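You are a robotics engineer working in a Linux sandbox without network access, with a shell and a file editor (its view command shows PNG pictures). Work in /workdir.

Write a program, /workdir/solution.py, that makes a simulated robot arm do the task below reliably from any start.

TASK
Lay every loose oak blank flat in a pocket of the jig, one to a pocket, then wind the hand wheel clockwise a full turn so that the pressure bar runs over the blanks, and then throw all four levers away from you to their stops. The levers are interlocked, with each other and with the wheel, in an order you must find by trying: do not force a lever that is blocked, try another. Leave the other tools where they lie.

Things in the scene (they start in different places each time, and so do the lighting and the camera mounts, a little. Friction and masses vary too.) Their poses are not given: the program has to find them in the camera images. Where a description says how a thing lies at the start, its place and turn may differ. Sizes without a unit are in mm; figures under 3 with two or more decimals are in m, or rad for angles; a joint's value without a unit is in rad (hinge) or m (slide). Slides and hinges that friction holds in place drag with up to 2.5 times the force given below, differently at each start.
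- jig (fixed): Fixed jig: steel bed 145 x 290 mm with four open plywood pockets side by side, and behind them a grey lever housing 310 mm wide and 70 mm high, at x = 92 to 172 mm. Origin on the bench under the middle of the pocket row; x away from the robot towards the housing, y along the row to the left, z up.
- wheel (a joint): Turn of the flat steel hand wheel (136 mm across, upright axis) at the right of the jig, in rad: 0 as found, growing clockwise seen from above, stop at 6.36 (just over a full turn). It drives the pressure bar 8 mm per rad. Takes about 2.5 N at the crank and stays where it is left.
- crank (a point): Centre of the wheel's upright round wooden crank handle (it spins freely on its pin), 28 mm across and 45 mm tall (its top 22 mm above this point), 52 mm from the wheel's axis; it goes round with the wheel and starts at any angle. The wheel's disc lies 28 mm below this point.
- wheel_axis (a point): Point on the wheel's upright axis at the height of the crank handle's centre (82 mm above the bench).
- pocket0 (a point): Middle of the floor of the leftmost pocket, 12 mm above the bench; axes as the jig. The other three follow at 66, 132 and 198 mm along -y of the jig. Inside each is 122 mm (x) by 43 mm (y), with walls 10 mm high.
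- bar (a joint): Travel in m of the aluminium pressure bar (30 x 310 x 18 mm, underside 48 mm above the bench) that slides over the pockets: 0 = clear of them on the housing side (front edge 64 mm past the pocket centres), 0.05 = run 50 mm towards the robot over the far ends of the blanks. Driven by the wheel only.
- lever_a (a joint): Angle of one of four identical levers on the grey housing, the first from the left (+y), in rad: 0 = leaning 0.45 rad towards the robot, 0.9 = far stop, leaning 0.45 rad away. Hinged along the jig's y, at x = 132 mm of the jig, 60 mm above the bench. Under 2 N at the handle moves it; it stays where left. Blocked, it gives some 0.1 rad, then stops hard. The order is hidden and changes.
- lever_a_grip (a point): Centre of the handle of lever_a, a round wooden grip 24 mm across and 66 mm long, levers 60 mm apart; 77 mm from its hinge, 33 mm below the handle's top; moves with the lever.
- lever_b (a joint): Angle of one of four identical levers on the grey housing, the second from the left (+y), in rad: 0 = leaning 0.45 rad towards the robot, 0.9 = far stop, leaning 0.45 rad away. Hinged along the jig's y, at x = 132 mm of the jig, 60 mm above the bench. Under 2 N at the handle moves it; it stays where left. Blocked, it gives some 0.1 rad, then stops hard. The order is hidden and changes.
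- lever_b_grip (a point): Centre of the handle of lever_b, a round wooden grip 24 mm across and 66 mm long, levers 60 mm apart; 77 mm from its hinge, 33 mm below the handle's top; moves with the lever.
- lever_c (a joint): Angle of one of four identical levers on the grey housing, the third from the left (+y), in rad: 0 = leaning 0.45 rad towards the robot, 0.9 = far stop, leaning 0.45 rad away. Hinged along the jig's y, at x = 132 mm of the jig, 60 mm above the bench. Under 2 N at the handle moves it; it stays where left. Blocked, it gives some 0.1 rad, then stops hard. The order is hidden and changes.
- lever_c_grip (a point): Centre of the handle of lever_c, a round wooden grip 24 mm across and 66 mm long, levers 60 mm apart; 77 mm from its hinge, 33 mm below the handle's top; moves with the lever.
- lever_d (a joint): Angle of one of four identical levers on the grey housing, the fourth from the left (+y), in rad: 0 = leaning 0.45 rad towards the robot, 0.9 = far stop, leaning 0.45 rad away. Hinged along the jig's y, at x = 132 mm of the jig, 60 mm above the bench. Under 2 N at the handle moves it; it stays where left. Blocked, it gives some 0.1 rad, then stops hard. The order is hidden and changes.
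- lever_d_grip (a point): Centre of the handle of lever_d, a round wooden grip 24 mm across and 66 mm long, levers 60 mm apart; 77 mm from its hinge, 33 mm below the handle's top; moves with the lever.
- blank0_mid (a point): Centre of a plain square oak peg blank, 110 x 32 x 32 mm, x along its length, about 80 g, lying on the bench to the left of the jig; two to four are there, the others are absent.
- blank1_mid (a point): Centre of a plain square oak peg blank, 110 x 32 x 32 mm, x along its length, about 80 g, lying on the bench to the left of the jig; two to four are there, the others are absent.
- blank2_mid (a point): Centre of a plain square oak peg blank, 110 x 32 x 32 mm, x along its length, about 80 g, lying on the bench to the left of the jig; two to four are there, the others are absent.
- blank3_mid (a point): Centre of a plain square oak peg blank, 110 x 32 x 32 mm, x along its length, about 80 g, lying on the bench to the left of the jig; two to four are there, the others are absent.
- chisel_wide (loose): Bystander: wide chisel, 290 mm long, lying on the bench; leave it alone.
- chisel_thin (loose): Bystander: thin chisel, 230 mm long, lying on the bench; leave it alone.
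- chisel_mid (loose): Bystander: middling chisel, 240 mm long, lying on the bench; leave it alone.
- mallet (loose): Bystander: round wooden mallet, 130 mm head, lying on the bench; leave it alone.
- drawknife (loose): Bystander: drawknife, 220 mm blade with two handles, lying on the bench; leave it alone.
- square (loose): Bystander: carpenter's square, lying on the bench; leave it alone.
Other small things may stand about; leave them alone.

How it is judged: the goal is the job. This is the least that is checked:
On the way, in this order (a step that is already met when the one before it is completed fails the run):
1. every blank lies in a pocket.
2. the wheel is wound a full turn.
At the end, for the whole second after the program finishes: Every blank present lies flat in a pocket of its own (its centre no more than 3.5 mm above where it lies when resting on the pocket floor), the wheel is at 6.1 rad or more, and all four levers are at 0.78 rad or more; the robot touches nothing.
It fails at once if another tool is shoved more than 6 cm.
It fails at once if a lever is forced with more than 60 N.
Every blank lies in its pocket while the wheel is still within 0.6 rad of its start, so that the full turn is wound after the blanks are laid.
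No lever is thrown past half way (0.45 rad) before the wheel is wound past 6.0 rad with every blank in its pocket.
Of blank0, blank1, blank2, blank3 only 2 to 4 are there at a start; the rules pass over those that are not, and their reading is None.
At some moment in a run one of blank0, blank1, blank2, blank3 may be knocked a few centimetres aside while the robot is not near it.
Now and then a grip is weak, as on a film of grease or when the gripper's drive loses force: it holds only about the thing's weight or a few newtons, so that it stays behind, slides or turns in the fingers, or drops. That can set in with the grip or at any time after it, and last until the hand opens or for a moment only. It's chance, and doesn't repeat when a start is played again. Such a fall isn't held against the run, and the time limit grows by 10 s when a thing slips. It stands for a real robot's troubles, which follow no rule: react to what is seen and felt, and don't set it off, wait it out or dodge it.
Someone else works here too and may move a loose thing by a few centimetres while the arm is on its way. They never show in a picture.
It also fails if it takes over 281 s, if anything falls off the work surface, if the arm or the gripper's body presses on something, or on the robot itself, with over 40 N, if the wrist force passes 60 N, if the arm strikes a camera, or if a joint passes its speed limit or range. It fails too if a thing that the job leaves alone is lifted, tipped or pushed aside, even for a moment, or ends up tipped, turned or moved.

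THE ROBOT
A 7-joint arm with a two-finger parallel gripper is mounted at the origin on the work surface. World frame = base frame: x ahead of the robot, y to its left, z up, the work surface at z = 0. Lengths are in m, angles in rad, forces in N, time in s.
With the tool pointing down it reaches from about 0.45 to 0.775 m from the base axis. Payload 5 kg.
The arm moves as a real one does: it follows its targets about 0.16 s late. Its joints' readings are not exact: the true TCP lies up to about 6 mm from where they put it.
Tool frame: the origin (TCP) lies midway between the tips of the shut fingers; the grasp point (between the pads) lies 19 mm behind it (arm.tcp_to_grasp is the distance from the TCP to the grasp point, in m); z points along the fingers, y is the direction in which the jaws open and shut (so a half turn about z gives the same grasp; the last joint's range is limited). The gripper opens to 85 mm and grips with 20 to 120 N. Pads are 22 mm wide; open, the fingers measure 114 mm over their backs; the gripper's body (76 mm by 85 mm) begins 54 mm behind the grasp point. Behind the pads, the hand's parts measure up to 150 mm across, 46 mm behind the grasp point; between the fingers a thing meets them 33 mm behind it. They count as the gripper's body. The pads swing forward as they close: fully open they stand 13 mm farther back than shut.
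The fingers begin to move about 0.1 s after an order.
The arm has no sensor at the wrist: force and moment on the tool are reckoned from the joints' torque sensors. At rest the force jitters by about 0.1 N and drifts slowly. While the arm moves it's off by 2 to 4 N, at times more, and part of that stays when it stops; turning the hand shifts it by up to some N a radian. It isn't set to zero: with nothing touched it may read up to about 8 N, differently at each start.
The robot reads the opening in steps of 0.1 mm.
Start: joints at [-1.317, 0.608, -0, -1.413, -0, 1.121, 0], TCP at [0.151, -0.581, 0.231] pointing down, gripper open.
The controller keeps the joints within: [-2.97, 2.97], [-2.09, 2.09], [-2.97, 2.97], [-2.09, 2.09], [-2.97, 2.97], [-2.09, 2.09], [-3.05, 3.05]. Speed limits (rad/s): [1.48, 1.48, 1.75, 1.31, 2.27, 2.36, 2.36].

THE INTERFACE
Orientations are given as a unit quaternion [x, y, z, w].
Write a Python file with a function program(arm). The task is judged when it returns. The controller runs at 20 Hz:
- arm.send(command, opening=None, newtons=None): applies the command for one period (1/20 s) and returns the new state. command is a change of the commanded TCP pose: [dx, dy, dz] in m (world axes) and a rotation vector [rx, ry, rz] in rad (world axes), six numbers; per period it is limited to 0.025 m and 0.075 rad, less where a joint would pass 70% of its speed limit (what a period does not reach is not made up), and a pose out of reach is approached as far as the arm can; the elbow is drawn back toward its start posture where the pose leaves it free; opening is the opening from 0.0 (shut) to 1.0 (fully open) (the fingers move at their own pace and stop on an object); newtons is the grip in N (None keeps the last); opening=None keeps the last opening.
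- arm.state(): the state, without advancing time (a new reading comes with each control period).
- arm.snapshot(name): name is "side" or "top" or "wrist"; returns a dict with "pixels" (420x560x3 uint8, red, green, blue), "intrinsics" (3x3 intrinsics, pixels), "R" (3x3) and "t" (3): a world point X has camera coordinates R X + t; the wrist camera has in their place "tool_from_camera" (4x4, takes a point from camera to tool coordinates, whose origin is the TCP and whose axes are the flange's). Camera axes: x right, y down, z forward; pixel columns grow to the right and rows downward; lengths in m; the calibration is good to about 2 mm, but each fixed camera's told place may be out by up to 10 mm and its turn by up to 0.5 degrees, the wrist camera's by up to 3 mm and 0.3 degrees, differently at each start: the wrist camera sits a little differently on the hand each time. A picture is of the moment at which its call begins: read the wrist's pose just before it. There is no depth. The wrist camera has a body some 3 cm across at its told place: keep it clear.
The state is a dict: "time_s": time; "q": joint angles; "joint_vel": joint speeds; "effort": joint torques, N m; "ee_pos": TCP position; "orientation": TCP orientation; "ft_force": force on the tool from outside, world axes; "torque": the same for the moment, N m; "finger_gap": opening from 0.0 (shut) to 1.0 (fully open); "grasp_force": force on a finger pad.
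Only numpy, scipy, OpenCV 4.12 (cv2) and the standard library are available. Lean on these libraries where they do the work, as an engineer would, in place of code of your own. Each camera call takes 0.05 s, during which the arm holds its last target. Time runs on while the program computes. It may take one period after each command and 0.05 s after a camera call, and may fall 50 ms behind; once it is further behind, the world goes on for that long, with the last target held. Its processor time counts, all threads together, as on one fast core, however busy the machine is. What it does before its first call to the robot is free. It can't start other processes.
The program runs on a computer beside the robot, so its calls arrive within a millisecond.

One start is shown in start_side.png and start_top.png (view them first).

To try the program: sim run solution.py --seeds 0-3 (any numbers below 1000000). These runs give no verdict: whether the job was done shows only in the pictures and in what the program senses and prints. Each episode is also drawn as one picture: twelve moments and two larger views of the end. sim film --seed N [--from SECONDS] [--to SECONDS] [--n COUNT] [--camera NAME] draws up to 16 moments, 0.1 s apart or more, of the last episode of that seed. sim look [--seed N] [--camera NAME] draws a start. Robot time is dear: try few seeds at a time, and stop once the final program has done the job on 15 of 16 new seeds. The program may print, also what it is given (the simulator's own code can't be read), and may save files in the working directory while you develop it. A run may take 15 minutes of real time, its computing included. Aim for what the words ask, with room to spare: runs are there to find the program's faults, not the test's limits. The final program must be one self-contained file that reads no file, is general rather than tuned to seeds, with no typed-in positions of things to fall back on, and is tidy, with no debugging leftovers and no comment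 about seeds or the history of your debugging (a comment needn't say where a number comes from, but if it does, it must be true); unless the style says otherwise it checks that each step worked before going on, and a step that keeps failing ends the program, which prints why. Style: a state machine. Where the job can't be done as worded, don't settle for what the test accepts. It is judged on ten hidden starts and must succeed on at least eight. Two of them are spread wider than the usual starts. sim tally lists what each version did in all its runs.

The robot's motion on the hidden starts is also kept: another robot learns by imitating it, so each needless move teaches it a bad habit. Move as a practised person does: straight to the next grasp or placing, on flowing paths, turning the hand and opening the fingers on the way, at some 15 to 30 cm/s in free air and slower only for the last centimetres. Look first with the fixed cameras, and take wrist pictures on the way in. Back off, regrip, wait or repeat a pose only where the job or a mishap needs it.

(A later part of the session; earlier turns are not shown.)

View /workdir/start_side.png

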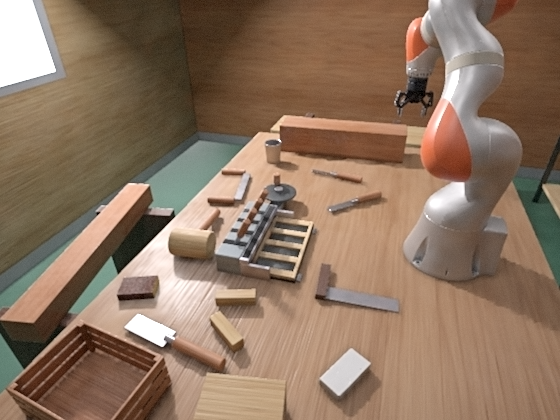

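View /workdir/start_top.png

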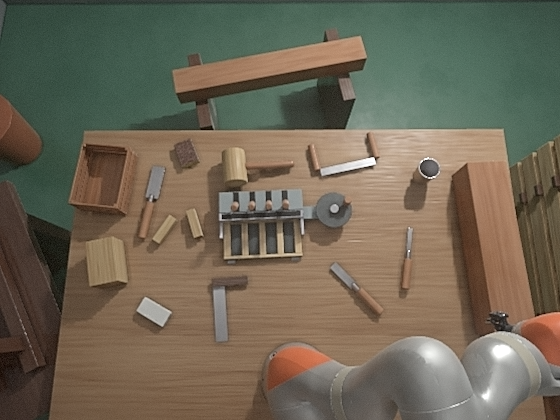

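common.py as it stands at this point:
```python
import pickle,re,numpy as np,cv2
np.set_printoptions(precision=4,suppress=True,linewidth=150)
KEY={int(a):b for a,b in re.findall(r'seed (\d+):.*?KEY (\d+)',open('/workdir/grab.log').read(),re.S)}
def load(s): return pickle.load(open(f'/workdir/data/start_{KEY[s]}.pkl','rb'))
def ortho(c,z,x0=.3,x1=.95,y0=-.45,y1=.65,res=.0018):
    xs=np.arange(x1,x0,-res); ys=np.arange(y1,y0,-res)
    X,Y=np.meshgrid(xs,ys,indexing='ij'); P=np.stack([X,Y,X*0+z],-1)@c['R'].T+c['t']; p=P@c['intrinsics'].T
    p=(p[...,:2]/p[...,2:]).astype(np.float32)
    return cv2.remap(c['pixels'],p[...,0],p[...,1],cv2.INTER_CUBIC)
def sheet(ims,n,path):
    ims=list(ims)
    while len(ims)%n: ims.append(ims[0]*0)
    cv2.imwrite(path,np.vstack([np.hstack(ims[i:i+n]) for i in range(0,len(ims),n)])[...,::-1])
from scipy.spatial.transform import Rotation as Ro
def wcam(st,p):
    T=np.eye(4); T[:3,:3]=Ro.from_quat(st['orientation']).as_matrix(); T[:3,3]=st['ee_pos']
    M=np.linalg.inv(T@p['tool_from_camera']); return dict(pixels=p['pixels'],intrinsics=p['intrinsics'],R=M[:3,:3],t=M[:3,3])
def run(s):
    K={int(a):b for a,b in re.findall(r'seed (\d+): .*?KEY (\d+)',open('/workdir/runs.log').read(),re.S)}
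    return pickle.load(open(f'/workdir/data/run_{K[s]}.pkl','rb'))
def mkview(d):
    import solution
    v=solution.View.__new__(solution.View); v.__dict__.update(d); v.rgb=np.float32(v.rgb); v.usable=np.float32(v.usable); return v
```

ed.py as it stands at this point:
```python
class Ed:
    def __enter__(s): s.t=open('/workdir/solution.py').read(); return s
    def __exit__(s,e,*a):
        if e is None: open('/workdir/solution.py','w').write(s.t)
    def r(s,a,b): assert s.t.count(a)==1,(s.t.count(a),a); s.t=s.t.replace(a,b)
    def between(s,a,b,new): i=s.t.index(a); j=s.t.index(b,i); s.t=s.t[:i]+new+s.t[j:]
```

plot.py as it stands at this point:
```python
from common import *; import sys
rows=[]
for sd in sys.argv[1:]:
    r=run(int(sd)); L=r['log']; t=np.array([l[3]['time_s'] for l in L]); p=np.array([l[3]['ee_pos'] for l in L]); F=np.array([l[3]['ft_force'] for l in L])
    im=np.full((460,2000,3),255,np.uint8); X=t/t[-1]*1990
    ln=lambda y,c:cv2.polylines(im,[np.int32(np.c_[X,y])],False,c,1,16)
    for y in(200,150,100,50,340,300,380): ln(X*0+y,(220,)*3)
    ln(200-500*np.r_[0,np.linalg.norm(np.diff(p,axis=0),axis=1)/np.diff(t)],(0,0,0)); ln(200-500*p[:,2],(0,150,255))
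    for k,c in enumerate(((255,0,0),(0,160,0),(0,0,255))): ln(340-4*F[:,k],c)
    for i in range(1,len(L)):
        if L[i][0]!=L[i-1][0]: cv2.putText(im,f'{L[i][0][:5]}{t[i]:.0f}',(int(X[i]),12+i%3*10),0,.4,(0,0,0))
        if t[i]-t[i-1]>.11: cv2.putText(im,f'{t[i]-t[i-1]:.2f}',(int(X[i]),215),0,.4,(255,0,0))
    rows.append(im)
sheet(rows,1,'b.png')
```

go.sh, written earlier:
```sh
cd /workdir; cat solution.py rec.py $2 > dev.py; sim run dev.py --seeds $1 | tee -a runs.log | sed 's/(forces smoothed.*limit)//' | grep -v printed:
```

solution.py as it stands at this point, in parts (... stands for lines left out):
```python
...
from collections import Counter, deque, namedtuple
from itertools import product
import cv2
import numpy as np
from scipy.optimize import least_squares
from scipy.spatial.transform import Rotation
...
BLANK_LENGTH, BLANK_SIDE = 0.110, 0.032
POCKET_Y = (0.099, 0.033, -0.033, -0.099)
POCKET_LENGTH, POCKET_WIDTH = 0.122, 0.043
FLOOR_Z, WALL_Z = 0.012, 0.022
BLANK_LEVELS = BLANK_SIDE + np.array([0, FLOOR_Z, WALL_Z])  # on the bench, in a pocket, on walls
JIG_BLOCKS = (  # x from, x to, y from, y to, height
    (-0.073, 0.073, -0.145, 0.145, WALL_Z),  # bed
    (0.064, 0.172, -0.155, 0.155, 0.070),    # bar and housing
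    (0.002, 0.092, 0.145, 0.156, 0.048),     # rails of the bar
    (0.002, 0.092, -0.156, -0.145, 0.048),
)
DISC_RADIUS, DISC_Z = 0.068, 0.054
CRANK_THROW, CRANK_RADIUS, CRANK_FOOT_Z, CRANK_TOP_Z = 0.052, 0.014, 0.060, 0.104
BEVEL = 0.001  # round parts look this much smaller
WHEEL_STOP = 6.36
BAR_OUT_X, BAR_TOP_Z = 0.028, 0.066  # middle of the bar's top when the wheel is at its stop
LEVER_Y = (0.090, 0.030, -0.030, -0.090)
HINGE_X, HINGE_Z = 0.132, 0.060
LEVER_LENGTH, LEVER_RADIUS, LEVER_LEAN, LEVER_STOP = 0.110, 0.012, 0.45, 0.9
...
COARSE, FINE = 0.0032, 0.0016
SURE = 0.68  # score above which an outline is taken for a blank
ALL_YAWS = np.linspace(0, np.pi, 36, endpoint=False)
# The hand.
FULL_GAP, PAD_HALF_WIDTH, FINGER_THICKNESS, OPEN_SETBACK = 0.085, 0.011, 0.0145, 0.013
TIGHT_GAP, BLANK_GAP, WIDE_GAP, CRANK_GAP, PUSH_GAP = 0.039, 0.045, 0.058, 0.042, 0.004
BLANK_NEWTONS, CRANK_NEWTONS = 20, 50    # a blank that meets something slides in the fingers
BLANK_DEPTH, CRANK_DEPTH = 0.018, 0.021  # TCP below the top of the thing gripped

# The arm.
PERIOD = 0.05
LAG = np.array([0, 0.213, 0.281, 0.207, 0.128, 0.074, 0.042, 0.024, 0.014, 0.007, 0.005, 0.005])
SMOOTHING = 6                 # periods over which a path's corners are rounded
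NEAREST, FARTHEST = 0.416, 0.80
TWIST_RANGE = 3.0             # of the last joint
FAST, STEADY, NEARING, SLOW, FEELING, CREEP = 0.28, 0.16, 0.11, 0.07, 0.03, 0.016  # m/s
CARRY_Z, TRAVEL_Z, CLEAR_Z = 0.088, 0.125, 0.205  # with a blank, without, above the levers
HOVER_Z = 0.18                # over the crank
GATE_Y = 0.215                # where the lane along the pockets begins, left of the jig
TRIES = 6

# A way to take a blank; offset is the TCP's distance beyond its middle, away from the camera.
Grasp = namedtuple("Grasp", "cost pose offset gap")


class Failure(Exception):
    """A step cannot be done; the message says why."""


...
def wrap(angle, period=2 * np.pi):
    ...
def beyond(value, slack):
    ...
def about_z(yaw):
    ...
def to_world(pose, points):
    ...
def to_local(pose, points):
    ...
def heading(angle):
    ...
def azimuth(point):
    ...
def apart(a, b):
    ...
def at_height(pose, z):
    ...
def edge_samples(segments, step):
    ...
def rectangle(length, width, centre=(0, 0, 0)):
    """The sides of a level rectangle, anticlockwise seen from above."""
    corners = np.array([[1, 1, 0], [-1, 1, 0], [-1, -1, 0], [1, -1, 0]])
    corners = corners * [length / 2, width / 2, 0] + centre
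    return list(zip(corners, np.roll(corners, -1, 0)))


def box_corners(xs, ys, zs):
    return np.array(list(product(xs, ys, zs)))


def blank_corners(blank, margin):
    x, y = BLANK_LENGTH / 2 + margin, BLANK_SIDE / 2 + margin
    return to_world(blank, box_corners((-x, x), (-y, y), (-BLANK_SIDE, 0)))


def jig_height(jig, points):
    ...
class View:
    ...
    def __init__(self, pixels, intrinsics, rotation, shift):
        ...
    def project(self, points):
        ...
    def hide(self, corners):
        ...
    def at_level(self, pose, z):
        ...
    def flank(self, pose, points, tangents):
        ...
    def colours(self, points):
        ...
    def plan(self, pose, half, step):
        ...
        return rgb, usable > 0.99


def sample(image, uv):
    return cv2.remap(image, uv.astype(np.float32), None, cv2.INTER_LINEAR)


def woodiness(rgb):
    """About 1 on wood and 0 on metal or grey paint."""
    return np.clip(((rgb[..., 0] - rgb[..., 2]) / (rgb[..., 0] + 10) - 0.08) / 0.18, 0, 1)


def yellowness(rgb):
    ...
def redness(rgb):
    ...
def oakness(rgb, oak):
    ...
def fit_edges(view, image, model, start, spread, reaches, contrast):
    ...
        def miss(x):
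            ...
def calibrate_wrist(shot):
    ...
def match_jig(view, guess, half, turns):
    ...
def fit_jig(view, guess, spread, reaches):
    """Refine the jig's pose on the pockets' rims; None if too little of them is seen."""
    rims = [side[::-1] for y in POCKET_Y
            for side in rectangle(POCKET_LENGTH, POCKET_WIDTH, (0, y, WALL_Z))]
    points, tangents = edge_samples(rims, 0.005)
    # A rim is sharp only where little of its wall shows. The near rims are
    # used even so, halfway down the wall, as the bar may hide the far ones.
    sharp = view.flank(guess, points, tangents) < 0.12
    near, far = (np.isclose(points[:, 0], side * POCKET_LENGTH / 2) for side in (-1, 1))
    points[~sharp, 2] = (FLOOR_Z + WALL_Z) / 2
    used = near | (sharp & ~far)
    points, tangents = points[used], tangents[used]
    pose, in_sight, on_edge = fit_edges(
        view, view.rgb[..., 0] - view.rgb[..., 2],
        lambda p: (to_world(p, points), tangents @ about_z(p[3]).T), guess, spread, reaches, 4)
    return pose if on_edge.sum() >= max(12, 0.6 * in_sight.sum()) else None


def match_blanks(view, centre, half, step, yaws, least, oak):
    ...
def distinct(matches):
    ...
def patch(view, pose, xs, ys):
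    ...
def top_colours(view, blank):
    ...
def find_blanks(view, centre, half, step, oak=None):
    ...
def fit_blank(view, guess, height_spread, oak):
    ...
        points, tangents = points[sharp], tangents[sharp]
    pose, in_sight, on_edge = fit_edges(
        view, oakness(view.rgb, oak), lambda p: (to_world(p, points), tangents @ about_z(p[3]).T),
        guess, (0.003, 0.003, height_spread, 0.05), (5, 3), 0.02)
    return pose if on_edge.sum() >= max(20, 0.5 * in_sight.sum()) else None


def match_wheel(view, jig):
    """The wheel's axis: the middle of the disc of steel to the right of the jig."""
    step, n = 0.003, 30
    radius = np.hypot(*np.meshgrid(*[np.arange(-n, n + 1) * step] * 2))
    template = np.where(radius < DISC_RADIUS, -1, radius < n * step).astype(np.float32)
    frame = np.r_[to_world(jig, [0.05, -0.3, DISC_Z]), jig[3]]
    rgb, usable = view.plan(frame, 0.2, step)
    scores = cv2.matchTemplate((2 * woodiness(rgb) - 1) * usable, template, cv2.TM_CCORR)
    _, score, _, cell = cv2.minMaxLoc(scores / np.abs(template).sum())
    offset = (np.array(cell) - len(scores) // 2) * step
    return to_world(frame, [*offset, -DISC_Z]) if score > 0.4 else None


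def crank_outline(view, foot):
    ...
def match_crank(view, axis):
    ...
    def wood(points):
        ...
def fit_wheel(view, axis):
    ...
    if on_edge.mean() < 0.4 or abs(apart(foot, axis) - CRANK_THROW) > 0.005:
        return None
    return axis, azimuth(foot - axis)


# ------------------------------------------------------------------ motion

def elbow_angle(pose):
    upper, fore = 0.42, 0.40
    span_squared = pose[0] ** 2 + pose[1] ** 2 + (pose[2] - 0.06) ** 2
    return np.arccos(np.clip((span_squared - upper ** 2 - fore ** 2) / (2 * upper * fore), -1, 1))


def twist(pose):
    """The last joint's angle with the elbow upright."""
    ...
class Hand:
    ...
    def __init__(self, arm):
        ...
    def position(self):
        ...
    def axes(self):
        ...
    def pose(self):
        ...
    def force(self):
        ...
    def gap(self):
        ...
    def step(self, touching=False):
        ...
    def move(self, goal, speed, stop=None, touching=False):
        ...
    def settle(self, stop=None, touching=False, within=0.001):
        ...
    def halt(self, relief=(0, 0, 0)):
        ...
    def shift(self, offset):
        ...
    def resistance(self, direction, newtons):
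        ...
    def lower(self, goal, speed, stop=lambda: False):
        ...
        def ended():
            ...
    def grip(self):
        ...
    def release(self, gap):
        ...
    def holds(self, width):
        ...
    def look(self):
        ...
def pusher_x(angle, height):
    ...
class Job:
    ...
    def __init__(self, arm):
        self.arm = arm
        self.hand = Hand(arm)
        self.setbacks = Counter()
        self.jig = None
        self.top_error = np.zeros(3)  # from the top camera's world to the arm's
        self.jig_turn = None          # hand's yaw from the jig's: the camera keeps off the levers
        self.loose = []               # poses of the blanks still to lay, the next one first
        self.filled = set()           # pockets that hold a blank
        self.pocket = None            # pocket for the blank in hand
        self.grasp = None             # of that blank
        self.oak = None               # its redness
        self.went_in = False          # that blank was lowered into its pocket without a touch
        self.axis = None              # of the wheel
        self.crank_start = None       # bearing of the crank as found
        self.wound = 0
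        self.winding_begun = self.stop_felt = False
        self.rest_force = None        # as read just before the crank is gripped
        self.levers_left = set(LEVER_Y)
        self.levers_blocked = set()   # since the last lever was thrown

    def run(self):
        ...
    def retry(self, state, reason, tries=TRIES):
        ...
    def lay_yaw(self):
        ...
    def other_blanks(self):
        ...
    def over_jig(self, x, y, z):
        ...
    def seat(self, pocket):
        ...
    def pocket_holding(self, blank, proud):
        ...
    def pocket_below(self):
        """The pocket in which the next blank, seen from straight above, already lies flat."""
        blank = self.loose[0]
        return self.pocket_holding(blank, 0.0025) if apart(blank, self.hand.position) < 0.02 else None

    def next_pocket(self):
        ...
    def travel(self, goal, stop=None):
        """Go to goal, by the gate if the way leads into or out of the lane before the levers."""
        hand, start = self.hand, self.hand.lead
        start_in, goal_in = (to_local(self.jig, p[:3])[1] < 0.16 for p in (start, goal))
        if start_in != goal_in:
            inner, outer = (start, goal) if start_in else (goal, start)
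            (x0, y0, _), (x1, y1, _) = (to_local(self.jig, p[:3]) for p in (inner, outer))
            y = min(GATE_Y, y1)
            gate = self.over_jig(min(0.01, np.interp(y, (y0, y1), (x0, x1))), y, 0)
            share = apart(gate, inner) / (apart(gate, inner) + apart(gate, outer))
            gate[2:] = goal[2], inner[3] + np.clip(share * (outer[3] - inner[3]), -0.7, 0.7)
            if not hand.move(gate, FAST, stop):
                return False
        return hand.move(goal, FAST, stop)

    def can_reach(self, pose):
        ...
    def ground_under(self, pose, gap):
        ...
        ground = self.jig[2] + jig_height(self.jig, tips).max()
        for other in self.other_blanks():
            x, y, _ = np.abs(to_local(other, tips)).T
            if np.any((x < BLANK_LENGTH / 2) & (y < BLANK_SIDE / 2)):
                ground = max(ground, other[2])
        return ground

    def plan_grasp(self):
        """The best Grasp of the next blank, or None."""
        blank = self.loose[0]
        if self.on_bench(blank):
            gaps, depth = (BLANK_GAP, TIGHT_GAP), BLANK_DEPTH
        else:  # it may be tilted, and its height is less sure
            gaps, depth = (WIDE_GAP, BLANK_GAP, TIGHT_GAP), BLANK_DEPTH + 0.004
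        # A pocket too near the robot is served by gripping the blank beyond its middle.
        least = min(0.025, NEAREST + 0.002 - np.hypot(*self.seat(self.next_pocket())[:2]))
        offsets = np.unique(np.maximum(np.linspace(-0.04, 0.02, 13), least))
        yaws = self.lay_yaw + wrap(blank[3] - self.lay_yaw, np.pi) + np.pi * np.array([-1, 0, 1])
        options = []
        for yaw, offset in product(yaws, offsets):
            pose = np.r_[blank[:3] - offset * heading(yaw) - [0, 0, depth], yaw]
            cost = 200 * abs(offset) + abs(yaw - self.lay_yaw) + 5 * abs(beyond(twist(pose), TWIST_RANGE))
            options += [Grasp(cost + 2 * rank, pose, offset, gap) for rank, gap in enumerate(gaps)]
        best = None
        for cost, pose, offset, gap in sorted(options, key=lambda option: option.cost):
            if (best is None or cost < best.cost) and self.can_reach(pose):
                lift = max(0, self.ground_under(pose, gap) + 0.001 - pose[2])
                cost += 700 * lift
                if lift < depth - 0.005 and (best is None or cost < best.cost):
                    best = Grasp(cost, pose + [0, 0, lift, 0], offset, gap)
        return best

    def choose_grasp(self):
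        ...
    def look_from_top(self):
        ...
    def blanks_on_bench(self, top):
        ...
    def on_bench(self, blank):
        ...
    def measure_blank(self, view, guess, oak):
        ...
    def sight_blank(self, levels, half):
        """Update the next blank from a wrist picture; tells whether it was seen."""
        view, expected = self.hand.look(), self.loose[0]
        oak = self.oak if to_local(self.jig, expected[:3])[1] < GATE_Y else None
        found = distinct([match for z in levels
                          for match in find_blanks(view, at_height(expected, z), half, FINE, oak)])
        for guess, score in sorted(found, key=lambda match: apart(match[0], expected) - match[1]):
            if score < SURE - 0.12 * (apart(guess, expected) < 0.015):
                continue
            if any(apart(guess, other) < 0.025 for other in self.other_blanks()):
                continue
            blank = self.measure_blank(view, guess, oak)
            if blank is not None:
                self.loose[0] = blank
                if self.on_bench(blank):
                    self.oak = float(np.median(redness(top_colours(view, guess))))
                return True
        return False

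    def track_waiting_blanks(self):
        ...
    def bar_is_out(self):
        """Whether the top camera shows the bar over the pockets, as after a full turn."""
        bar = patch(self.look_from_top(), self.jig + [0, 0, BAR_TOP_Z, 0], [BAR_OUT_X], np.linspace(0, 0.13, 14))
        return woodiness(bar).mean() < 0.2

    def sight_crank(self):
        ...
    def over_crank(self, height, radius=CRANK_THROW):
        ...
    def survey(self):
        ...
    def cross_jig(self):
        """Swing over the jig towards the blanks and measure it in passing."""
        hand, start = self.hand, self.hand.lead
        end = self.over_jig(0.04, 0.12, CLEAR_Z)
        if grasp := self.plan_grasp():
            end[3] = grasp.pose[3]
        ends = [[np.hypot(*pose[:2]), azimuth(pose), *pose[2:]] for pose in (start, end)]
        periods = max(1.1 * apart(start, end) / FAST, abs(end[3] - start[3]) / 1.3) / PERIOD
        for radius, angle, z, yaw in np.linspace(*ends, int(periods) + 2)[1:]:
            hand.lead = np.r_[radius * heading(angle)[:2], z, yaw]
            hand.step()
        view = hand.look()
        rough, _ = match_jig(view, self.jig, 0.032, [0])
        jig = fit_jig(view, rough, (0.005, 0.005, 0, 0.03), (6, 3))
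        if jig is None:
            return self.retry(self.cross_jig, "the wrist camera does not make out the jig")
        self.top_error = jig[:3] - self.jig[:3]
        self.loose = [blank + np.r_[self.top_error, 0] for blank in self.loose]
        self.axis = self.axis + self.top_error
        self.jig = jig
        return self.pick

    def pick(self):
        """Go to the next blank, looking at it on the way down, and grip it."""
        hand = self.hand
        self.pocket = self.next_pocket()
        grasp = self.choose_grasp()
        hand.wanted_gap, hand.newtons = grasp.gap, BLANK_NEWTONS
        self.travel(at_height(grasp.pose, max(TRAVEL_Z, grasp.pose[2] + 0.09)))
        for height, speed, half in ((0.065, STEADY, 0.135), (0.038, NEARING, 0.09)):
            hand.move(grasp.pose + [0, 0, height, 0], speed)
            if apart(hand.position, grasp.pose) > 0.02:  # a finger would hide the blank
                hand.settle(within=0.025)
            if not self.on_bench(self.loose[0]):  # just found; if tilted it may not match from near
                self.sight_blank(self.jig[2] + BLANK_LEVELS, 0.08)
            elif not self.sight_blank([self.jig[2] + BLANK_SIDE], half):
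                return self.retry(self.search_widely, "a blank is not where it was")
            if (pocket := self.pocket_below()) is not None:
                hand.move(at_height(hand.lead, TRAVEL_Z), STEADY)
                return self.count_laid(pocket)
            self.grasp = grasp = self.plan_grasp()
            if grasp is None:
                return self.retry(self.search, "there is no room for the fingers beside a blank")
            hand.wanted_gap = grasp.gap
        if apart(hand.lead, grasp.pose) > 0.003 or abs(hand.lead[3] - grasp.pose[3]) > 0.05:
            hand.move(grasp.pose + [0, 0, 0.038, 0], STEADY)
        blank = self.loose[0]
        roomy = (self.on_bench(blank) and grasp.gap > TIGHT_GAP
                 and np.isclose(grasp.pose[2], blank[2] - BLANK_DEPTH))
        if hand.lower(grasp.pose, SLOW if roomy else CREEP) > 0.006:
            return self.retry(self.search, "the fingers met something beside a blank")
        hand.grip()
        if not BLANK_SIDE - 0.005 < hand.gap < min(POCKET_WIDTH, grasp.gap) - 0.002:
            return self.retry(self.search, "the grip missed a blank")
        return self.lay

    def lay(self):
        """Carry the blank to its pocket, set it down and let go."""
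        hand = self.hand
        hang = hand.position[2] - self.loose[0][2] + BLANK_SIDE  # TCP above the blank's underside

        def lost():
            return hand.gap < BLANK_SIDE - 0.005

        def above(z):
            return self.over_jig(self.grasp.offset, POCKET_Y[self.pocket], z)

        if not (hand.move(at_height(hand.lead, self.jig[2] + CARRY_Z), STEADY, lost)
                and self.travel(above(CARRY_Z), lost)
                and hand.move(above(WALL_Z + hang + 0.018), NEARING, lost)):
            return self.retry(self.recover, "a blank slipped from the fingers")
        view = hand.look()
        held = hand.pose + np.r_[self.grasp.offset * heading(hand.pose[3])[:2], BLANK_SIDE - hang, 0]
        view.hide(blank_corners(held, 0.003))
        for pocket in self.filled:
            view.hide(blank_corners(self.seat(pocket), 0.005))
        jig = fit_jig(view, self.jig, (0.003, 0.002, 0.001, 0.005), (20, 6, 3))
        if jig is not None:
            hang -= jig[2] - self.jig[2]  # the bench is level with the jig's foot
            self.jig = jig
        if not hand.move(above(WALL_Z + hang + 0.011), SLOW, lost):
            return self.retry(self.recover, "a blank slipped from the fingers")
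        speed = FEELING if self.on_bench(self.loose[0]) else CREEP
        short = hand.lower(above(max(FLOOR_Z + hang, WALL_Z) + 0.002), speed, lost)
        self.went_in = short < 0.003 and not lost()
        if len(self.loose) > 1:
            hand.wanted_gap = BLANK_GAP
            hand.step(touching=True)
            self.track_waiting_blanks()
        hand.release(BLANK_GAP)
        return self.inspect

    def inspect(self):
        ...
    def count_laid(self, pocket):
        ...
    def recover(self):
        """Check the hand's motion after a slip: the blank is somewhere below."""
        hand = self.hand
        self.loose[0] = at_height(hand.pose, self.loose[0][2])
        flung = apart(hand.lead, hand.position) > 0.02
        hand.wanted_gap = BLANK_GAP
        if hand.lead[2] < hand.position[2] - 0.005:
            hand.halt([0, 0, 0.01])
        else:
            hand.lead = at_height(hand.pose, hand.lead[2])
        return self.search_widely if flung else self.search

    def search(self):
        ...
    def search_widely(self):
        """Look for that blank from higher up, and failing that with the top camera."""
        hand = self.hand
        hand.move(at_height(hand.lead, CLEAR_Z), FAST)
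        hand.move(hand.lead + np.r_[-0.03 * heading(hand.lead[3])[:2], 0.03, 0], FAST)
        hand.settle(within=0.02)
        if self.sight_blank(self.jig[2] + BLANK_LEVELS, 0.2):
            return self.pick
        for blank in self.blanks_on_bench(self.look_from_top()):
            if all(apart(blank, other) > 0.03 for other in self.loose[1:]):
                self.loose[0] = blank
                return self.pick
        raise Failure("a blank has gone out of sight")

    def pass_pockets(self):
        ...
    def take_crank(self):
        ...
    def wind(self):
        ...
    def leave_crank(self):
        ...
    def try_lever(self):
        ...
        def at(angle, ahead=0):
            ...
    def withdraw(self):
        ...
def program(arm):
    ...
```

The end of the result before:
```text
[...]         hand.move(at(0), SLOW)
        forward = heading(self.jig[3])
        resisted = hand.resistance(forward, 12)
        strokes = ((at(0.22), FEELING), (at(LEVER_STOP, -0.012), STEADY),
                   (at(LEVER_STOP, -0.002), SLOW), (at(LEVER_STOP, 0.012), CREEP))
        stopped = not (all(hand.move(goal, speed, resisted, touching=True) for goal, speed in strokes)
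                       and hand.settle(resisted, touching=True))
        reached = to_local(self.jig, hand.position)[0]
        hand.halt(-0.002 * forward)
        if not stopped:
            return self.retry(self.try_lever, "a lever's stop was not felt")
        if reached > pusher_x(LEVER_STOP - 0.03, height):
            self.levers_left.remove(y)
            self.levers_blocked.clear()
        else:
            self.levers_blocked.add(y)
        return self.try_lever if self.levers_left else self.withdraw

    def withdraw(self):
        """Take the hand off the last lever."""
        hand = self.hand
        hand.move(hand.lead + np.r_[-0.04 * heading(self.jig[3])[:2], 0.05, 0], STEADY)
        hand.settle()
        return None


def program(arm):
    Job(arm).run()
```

```bash
cd /workdir; cat > t13.py <<'E'
from common import *; from solution import *
ims=[];o=[]
def feat(c): return np.stack([yellowness(c)/.05,(c[...,0]-c[...,2])/(c[...,0]+10)/.1],-1)
for s in range(21):
    r=run(s); cs=[c for c in r['calls'] if c[0]=='pick' and c[2]=='fit_blank' and c[5] is not None and to_local(r['jig'],c[5][:3])[1]>.2]
    for c in cs:
        v=mkview(c[3]); b=at_height(c[5],.02); v.rgb=cv2.blur(v.rgb,(7,7)); g=np.linspace(-.09,.09,19); ref=np.median(feat(patch(v,b,g,g)),0)
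        d=[np.linalg.norm(feat(patch(v,b,np.linspace(-.012,.012,5),k*np.linspace(.023,.033,4)))-ref,axis=1) for k in(1,-1)]
        o.append(max([np.sort(x)[-4] for x in d if len(x)>3]))
    if s in(0,2,3,4,5,6,9,11,13,16,19,12):
        c=max(cs,key=lambda c:c[5][1]); v=mkview(c[3]);b=at_height(c[5],.02); v.rgb=cv2.blur(v.rgb,(7,7)); ref=np.median(feat(patch(v,b,g,g)),0)
        m=np.uint8(np.linalg.norm(feat(v.rgb)-ref,axis=2)>1); im=c[3]['rgb'].copy(); im[::3,::3][m[::3,::3]>0]=(0,255,0); ims.append(im)
print(np.sort(o).round(2)[-30:],len(o),np.median(o)); sheet(ims,4,'a.png')
E
python3 t13.py
```

View /workdir/a.png

```text
[0.54 0.54 0.54 0.54 0.55 0.55 0.55 0.55 0.56 0.56 0.57 0.58 0.59 0.6  0.61 0.61 0.61 0.61 0.63 0.63 0.64 0.65 0.66 0.67 0.68 0.69 0.69 0.71 0.78
 0.81] 144 0.3989177
```

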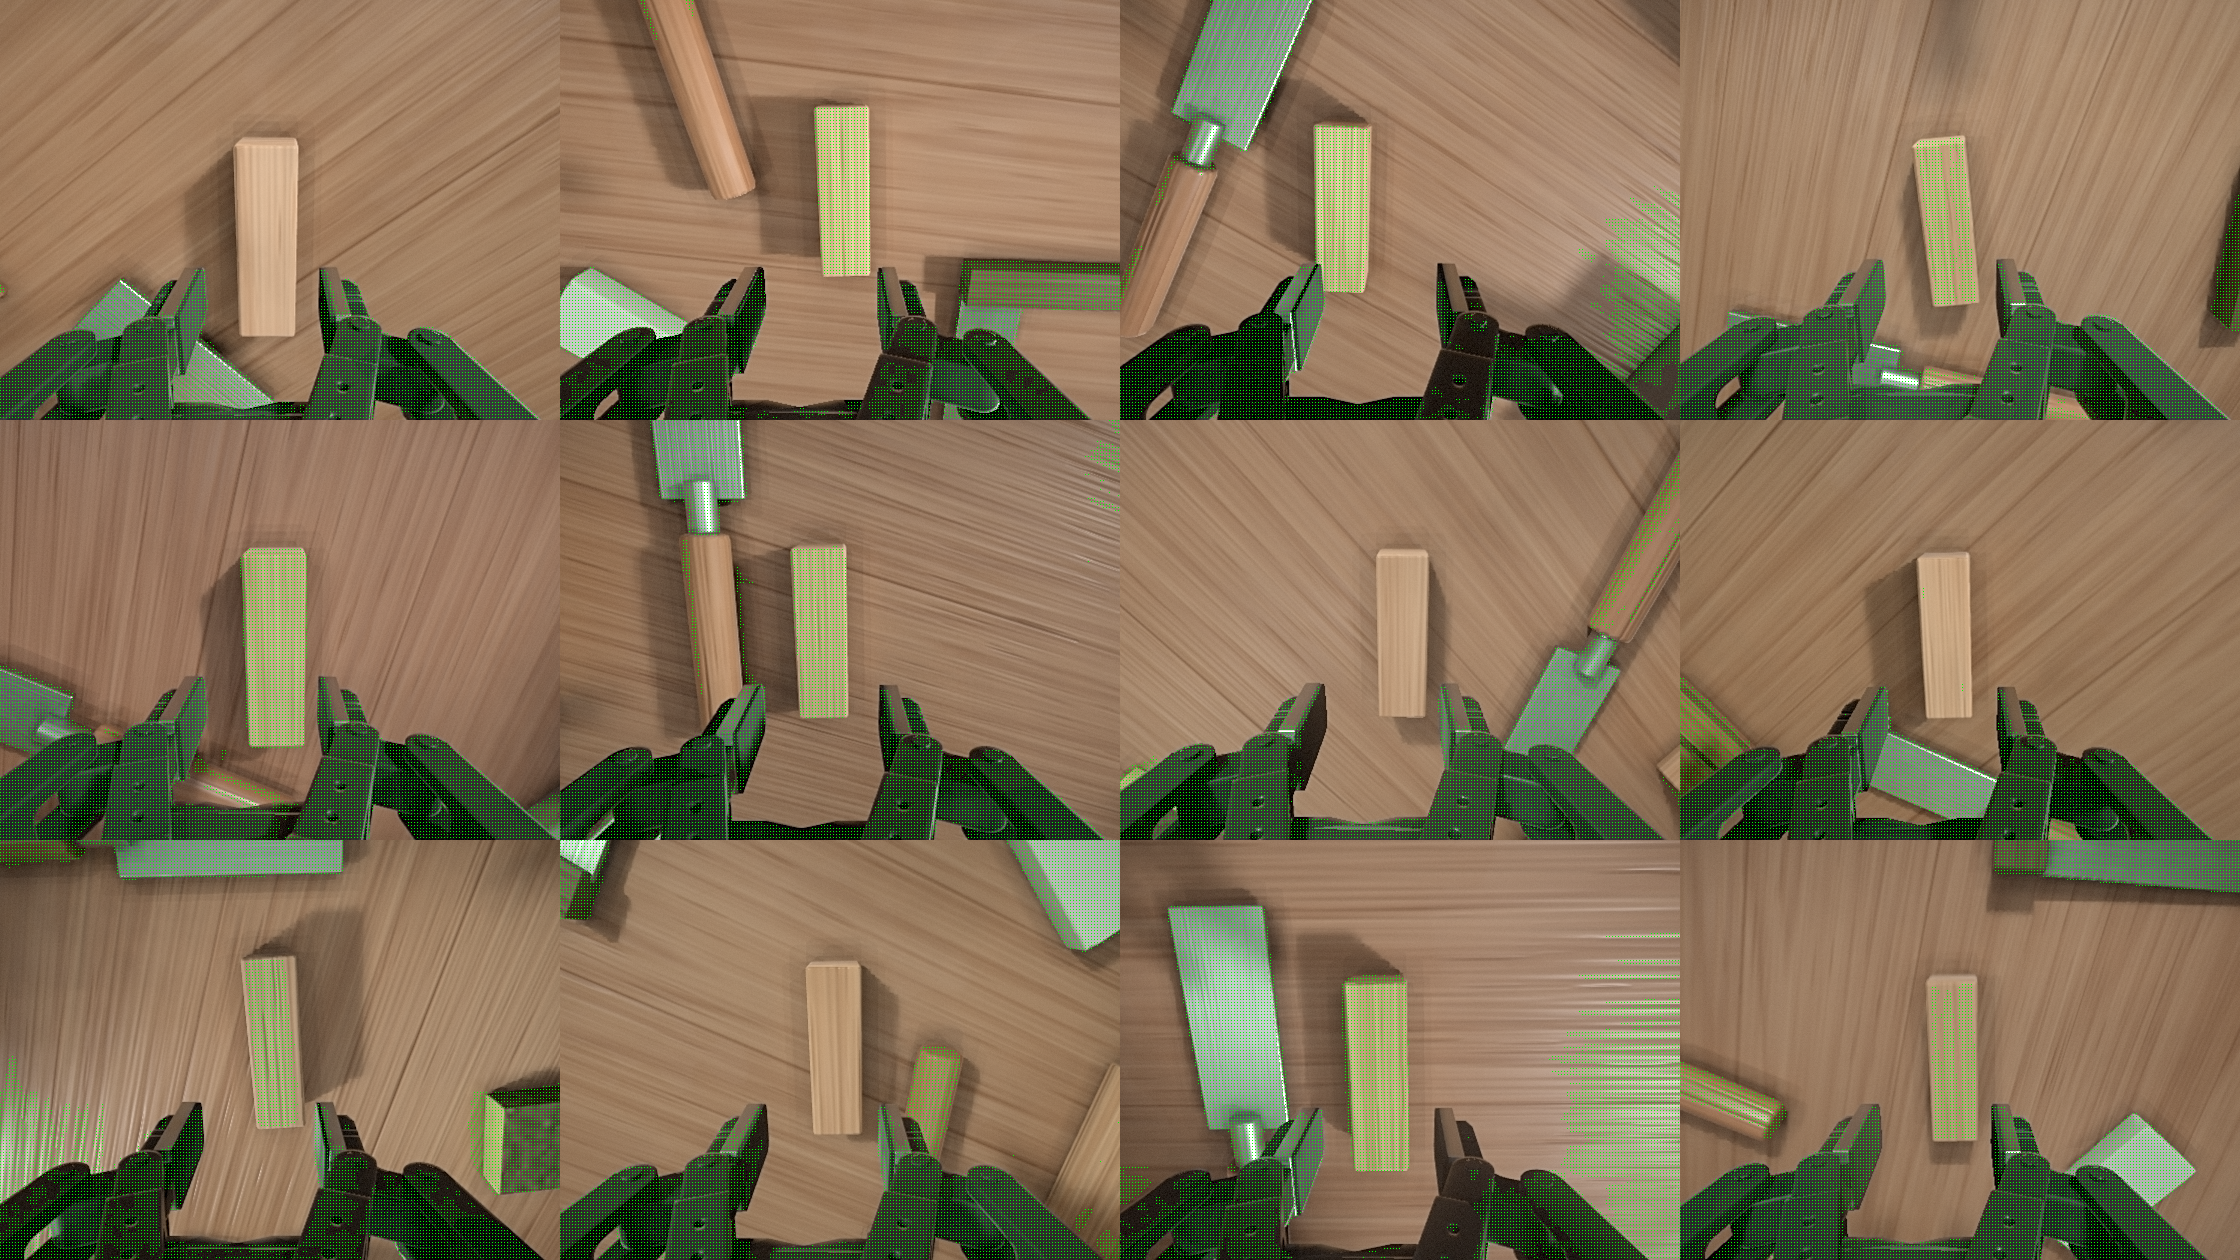

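```bash
cd /workdir; python3 - <<'E'
from ed import Ed
with Ed() as e:
    e.r("def match_wheel(",'''def find_clutter(view, blank):
    """Points beside a blank, at fingertip height, where the colour is not the bench's."""
    grid = np.arange(-0.09, 0.091, 0.003)
    local = box_corners(grid, grid, [-0.012]).reshape(len(grid), len(grid), 3)
    points = to_world(blank, local)
    rgb, in_sight = view.colours(points)
    rgb = cv2.GaussianBlur(rgb, (3, 3), 0)
    in_sight = cv2.erode(in_sight.astype(np.uint8), None) > 0
    tint = np.dstack([yellowness(rgb) / 0.05, warmth(rgb) / 0.1])
    odd = np.linalg.norm(tint - np.median(tint[in_sight], axis=0), axis=2) > 1
    return points[odd & in_sight & (np.abs(local[..., 1]) > BLANK_SIDE / 2 + 0.006)]


def match_wheel(''')
    e.r("np.array(list(product(xs, ys, zs)))",'np.stack(np.meshgrid(xs, ys, zs, indexing="ij"), -1).reshape(-1, 3)')
    e.t=e.t.replace("box_corners","lattice")
    e.r("def lattice(xs, ys, zs):\n",'def lattice(xs, ys, zs):\n    """All points with the given coordinates."""\n')
    e.r("def woodiness(",'def warmth(rgb):\n    return (rgb[..., 0] - rgb[..., 2]) / (rgb[..., 0] + 10)\n\n\ndef woodiness(')
    e.r("(((rgb[..., 0] - rgb[..., 2]) / (rgb[..., 0] + 10) - 0.08)","((warmth(rgb) - 0.08)")
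    e.r("max(12, 0.6 * in_sight.sum())","max(12, 0.5 * in_sight.sum())")
    e.r('"cost pose offset gap"','"cost pose offset gap cramped"')
    e.r("[Grasp(cost + 2 * rank, pose, offset, gap) for","[(cost + 2 * rank, pose, offset, gap) for"); e.r("option.cost","option[0]")
    e.r("                cost += 700 * lift\n","                clutter = self.clutter_under(pose, gap)\n                cost += 700 * lift + clutter\n")
    e.r("best = Grasp(cost, pose + [0, 0, lift, 0], offset, gap)","cramped = lift > 0 or clutter > 0 or gap == TIGHT_GAP or not on_bench\n                    best = Grasp(cost, pose + [0, 0, lift, 0], offset, gap, cramped)")
    e.r("        if self.on_bench(blank):\n            gaps","        on_bench = self.on_bench(blank)\n        if on_bench:\n            gaps")
    e.r("    def plan_grasp(",'''    def clutter_under(self, pose, gap):
        """How many points of clutter, less a few strays, lie under the fingertips."""
        x, y, _ = np.abs(to_local(pose, self.clutter)).T
        return max(0, np.sum((x < 0.014) & (y < gap / 2 + 0.011)) - 2)

    def plan_grasp(''')
    e.r("top_colours(view, guess))))\n","top_colours(view, guess))))\n                    self.clutter = find_clutter(view, blank)\n")
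    e.r("                self.loose[0] = blank\n                if self.on_bench","                self.loose[0], self.clutter = blank, np.empty((0, 3))\n                if self.on_bench")
    e.r("        self.went_in = False ","        self.clutter = np.empty((0, 3))  # points on the things around it\n        self.went_in = False ")
    e.between("        blank = self.loose[0]\n        roomy","            return self.retry(self.search, \"the fingers met","        if hand.lower(grasp.pose, CREEP if grasp.cramped else SLOW) > 0.006:\n")
    e.r("def above(z):\n            return self.over_jig(self.grasp.offset,","def above(z, off_bar=0):\n            return self.over_jig(self.grasp.offset - off_bar,")
    e.r("above(CARRY_Z)","above(CARRY_Z, 0.003)"); e.r("hang + 0.018)","hang + 0.018, 0.002)")
    e.r("min(0.01, np.interp","min(0.005, np.interp")
    e.r('"""Check the hand\'s motion after a slip: the blank is somewhere below."""','"""Break off the carry after a slip: the blank is somewhere below."""')
    e.r('''        bar = patch(self.look_from_top(), self.jig + [0, 0, BAR_TOP_Z, 0], [BAR_OUT_X], np.linspace(0, 0.13, 14))''','''        level = self.jig + [0, 0, BAR_TOP_Z, 0]
        bar = patch(self.look_from_top(), level, [BAR_OUT_X], np.linspace(0, 0.13, 14))''')
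    e.r("PERIOD = 0.05\n","PERIOD = 0.05\n# Share of each of the latest commands, newest first, in the hand's pose.\n")
    e.r("        self.top_error = jig[:3] - self.jig[:3]\n","        self.top_error = jig[:3] - self.jig[:3]\n")
    e.r("        self.axis = self.axis + self.top_error\n","        self.axis = to_world(jig, to_local(self.jig, self.axis))\n")
    e.r("            self.jig = jig\n        if not hand.move","            self.axis = to_world(jig, to_local(self.jig, self.axis))\n            self.jig = jig\n        if not hand.move")
    e.r("        self.wound = 0\n","        self.wound = 0                # the wheel's angle\n")
    e.r("def elbow_angle(pose):\n",'def elbow_angle(pose):\n    """The bend of the elbow, whose speed limit binds when the hand moves in or out."""\n')
E
cat > t14.py <<'E'
from common import *; from solution import *
class A:
    def __init__(s,d): s.d=d
    def state(s): return s.d.get('state')
    def snapshot(s,n): return s.d[n]
o=[]
for s in range(48):
    j=Job(A(load(s))); n=j.survey().__name__; g=[]
    k=len(j.loose)
    for _ in range(k): g.append(j.plan_grasp()); j.loose=j.loose[1:]+j.loose[:1]
    o.append(k); assert n=='cross_jig' and np.any(j.hand.mount!=load(s)['wrist']['tool_from_camera'])
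    if any(x is None or x.cramped or abs(x.offset)>1e-6 for x in g): print(s,g)
print(o)
for s in (0,1,2,3,4,5,6,7,8,9,11,13,14,15,16,17,18,19):
    r=run(s); j.jig=r['jig']; j.top_error=r['err']; j.arm=A(r['end']); a=j.bar_is_out(); j.arm=A(load(s)); print(s,a,j.bar_is_out(),end='; ')
E
python3 t14.py; awk 'length>110' solution.py; bash go.sh 25-27; python3 plot.py 25 26 27
```

View /workdir/b.png

```text
[3, 3, 4, 2, 4, 4, 3, 2, 3, 4, 2, 4, 3, 3, 2, 2, 3, 2, 3, 4, 2, 2, 2, 3, 3, 2, 2, 4, 3, 2, 3, 4, 3, 2, 3, 3, 2, 2, 4, 3, 4, 4, 4, 2, 2, 2, 4, 3]
0 True False; 1 True False; 2 True False; 3 True False; 4 True False; 5 True False; 6 True False; 7 True False; 8 True False; 9 True False; 11 True False; 13 True False; 14 True False; 15 True False; 16 True False; 17 True False; 18 True False; 19 True False; seed 25: ran (47.3 s)
  peaks : {'wrist_N': 22.78, 'joint_speed': 0.69}
    Done: blanks laid, wheel wound, levers thrown.
    KEY 5591405 filled {0, 1} maxq7 3.0436 maxq4 2.022
    survey@0.1  | cross_jig@0.1 [436.8 -31.5   0.  -44.5] | pick@3.1  | lay@5.9 [436.5 -33.6  -2.7 -44.1] | inspect@9.2 [0.5 0.3 1.8] | pick@9.9  | lay@13.3 [437.  -34.9  -2.4 -44.8] | inspect@16.9 [-1.   0.3  2.1] | pass_pockets@17.6  | take_crank@18.8  | wind@21.4 6.455 | leave_crank@25.6 6.362 | try_lever@27.3 [ 71.7 -90.3] | try_lever@28.6 [ 71.7 -30.3] | try_lever@29.9 [149.4  29.7] | try_lever@32.5 [ 71.6 -30.2] | try_lever@34.1 [ 71.8 -90.2] | try_lever@35.5 [149.9  89.8] | try_lever@38.7 [149.2 -30.2] | try_lever@42.0 [149.1 -90.1] | withdraw@45.0 
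seed 26: ran (44.8 s)
  peaks : {'wrist_N': 30.03, 'joint_speed': 0.67}
    Done: blanks laid, wheel wound, levers thrown.
    KEY 5692470 filled {0, 1} maxq7 3.0416 maxq4 1.897
    survey@0.1  | cross_jig@0.1 [478.3  39.6   0.   92.2] | pick@3.4  | lay@6.2 [477.6  35.9  -2.6  86.8] | inspect@9.6 [2.2 0.2 3.1] | pick@10.3  | lay@13.9 [477.9  35.4  -2.6  87.6] | inspect@17.6 [1.2 0.2 3.3] | pass_pockets@18.3  | take_crank@19.5  | wind@21.7 6.47 | leave_crank@26.0 6.358 | try_lever@27.5 [148.9 -90.4] | try_lever@30.1 [ 71.5 -30.3] | try_lever@31.7 [149.9  29.7] | try_lever@34.5 [ 72.8 -30.3] | try_lever@36.1 [150.   89.7] | try_lever@39.1 [149.2 -30.3] | withdraw@42.5 
seed 27: ran (63.45 s, 0.05 s of it while the program computed)
  peaks : {'wrist_N': 22.72, 'joint_speed': 0.59}; upsets: ['blank0 was moved 32 mm at 4.0 s']
    Done: blanks laid, wheel wound, levers thrown.
    KEY 5838600 filled {0, 1, 2, 3} maxq7 3.0334 maxq4 1.824
    survey@0.1  | cross_jig@0.1 [564.9  55.9   0.  -57.1] | pick@3.7  | lay@6.3 [558.9  56.1  -0.5 -57.7] | inspect@10.8 [ 1.5  0.4 -2.6] | pick@11.6  | lay@15.3 [559.3  55.7  -0.9 -58.5] | inspect@19.3 [-0.3  0.4 -0.1] | pick@20.0  | lay@23.4 [560.   54.8  -0.9 -59.2] | inspect@27.0 [ 0.6  0.3 -0.8] | pick@27.7  | lay@31.0 [560.   54.8  -0.9 -59.2] | inspect@34.4 [ 0.3  0.3 -0.5] | pass_pockets@35.0  | take_crank@36.1  | wind@38.4 6.485 | leave_crank@42.8 6.362 | try_lever@44.1 [ 71.7 -90.2] | try_lever@45.4 [150.3 -30.2] | try_lever@48.1 [ 73.  -90.2] | try_lever@50.0 [73.1 29.8] | try_lever@51.6 [151.   89.8] | try_lever@54.4 [150.8  29.8] | try_lever@57.6 [150.1 -90.2] | withdraw@61.1 
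seed 25 drawn, picture: /workdir/pics/film_82_25.png
seed 26 drawn, picture: /workdir/pics/film_82_26.png
seed 27 drawn, picture: /workdir/pics/film_82_27.png
3 run
```

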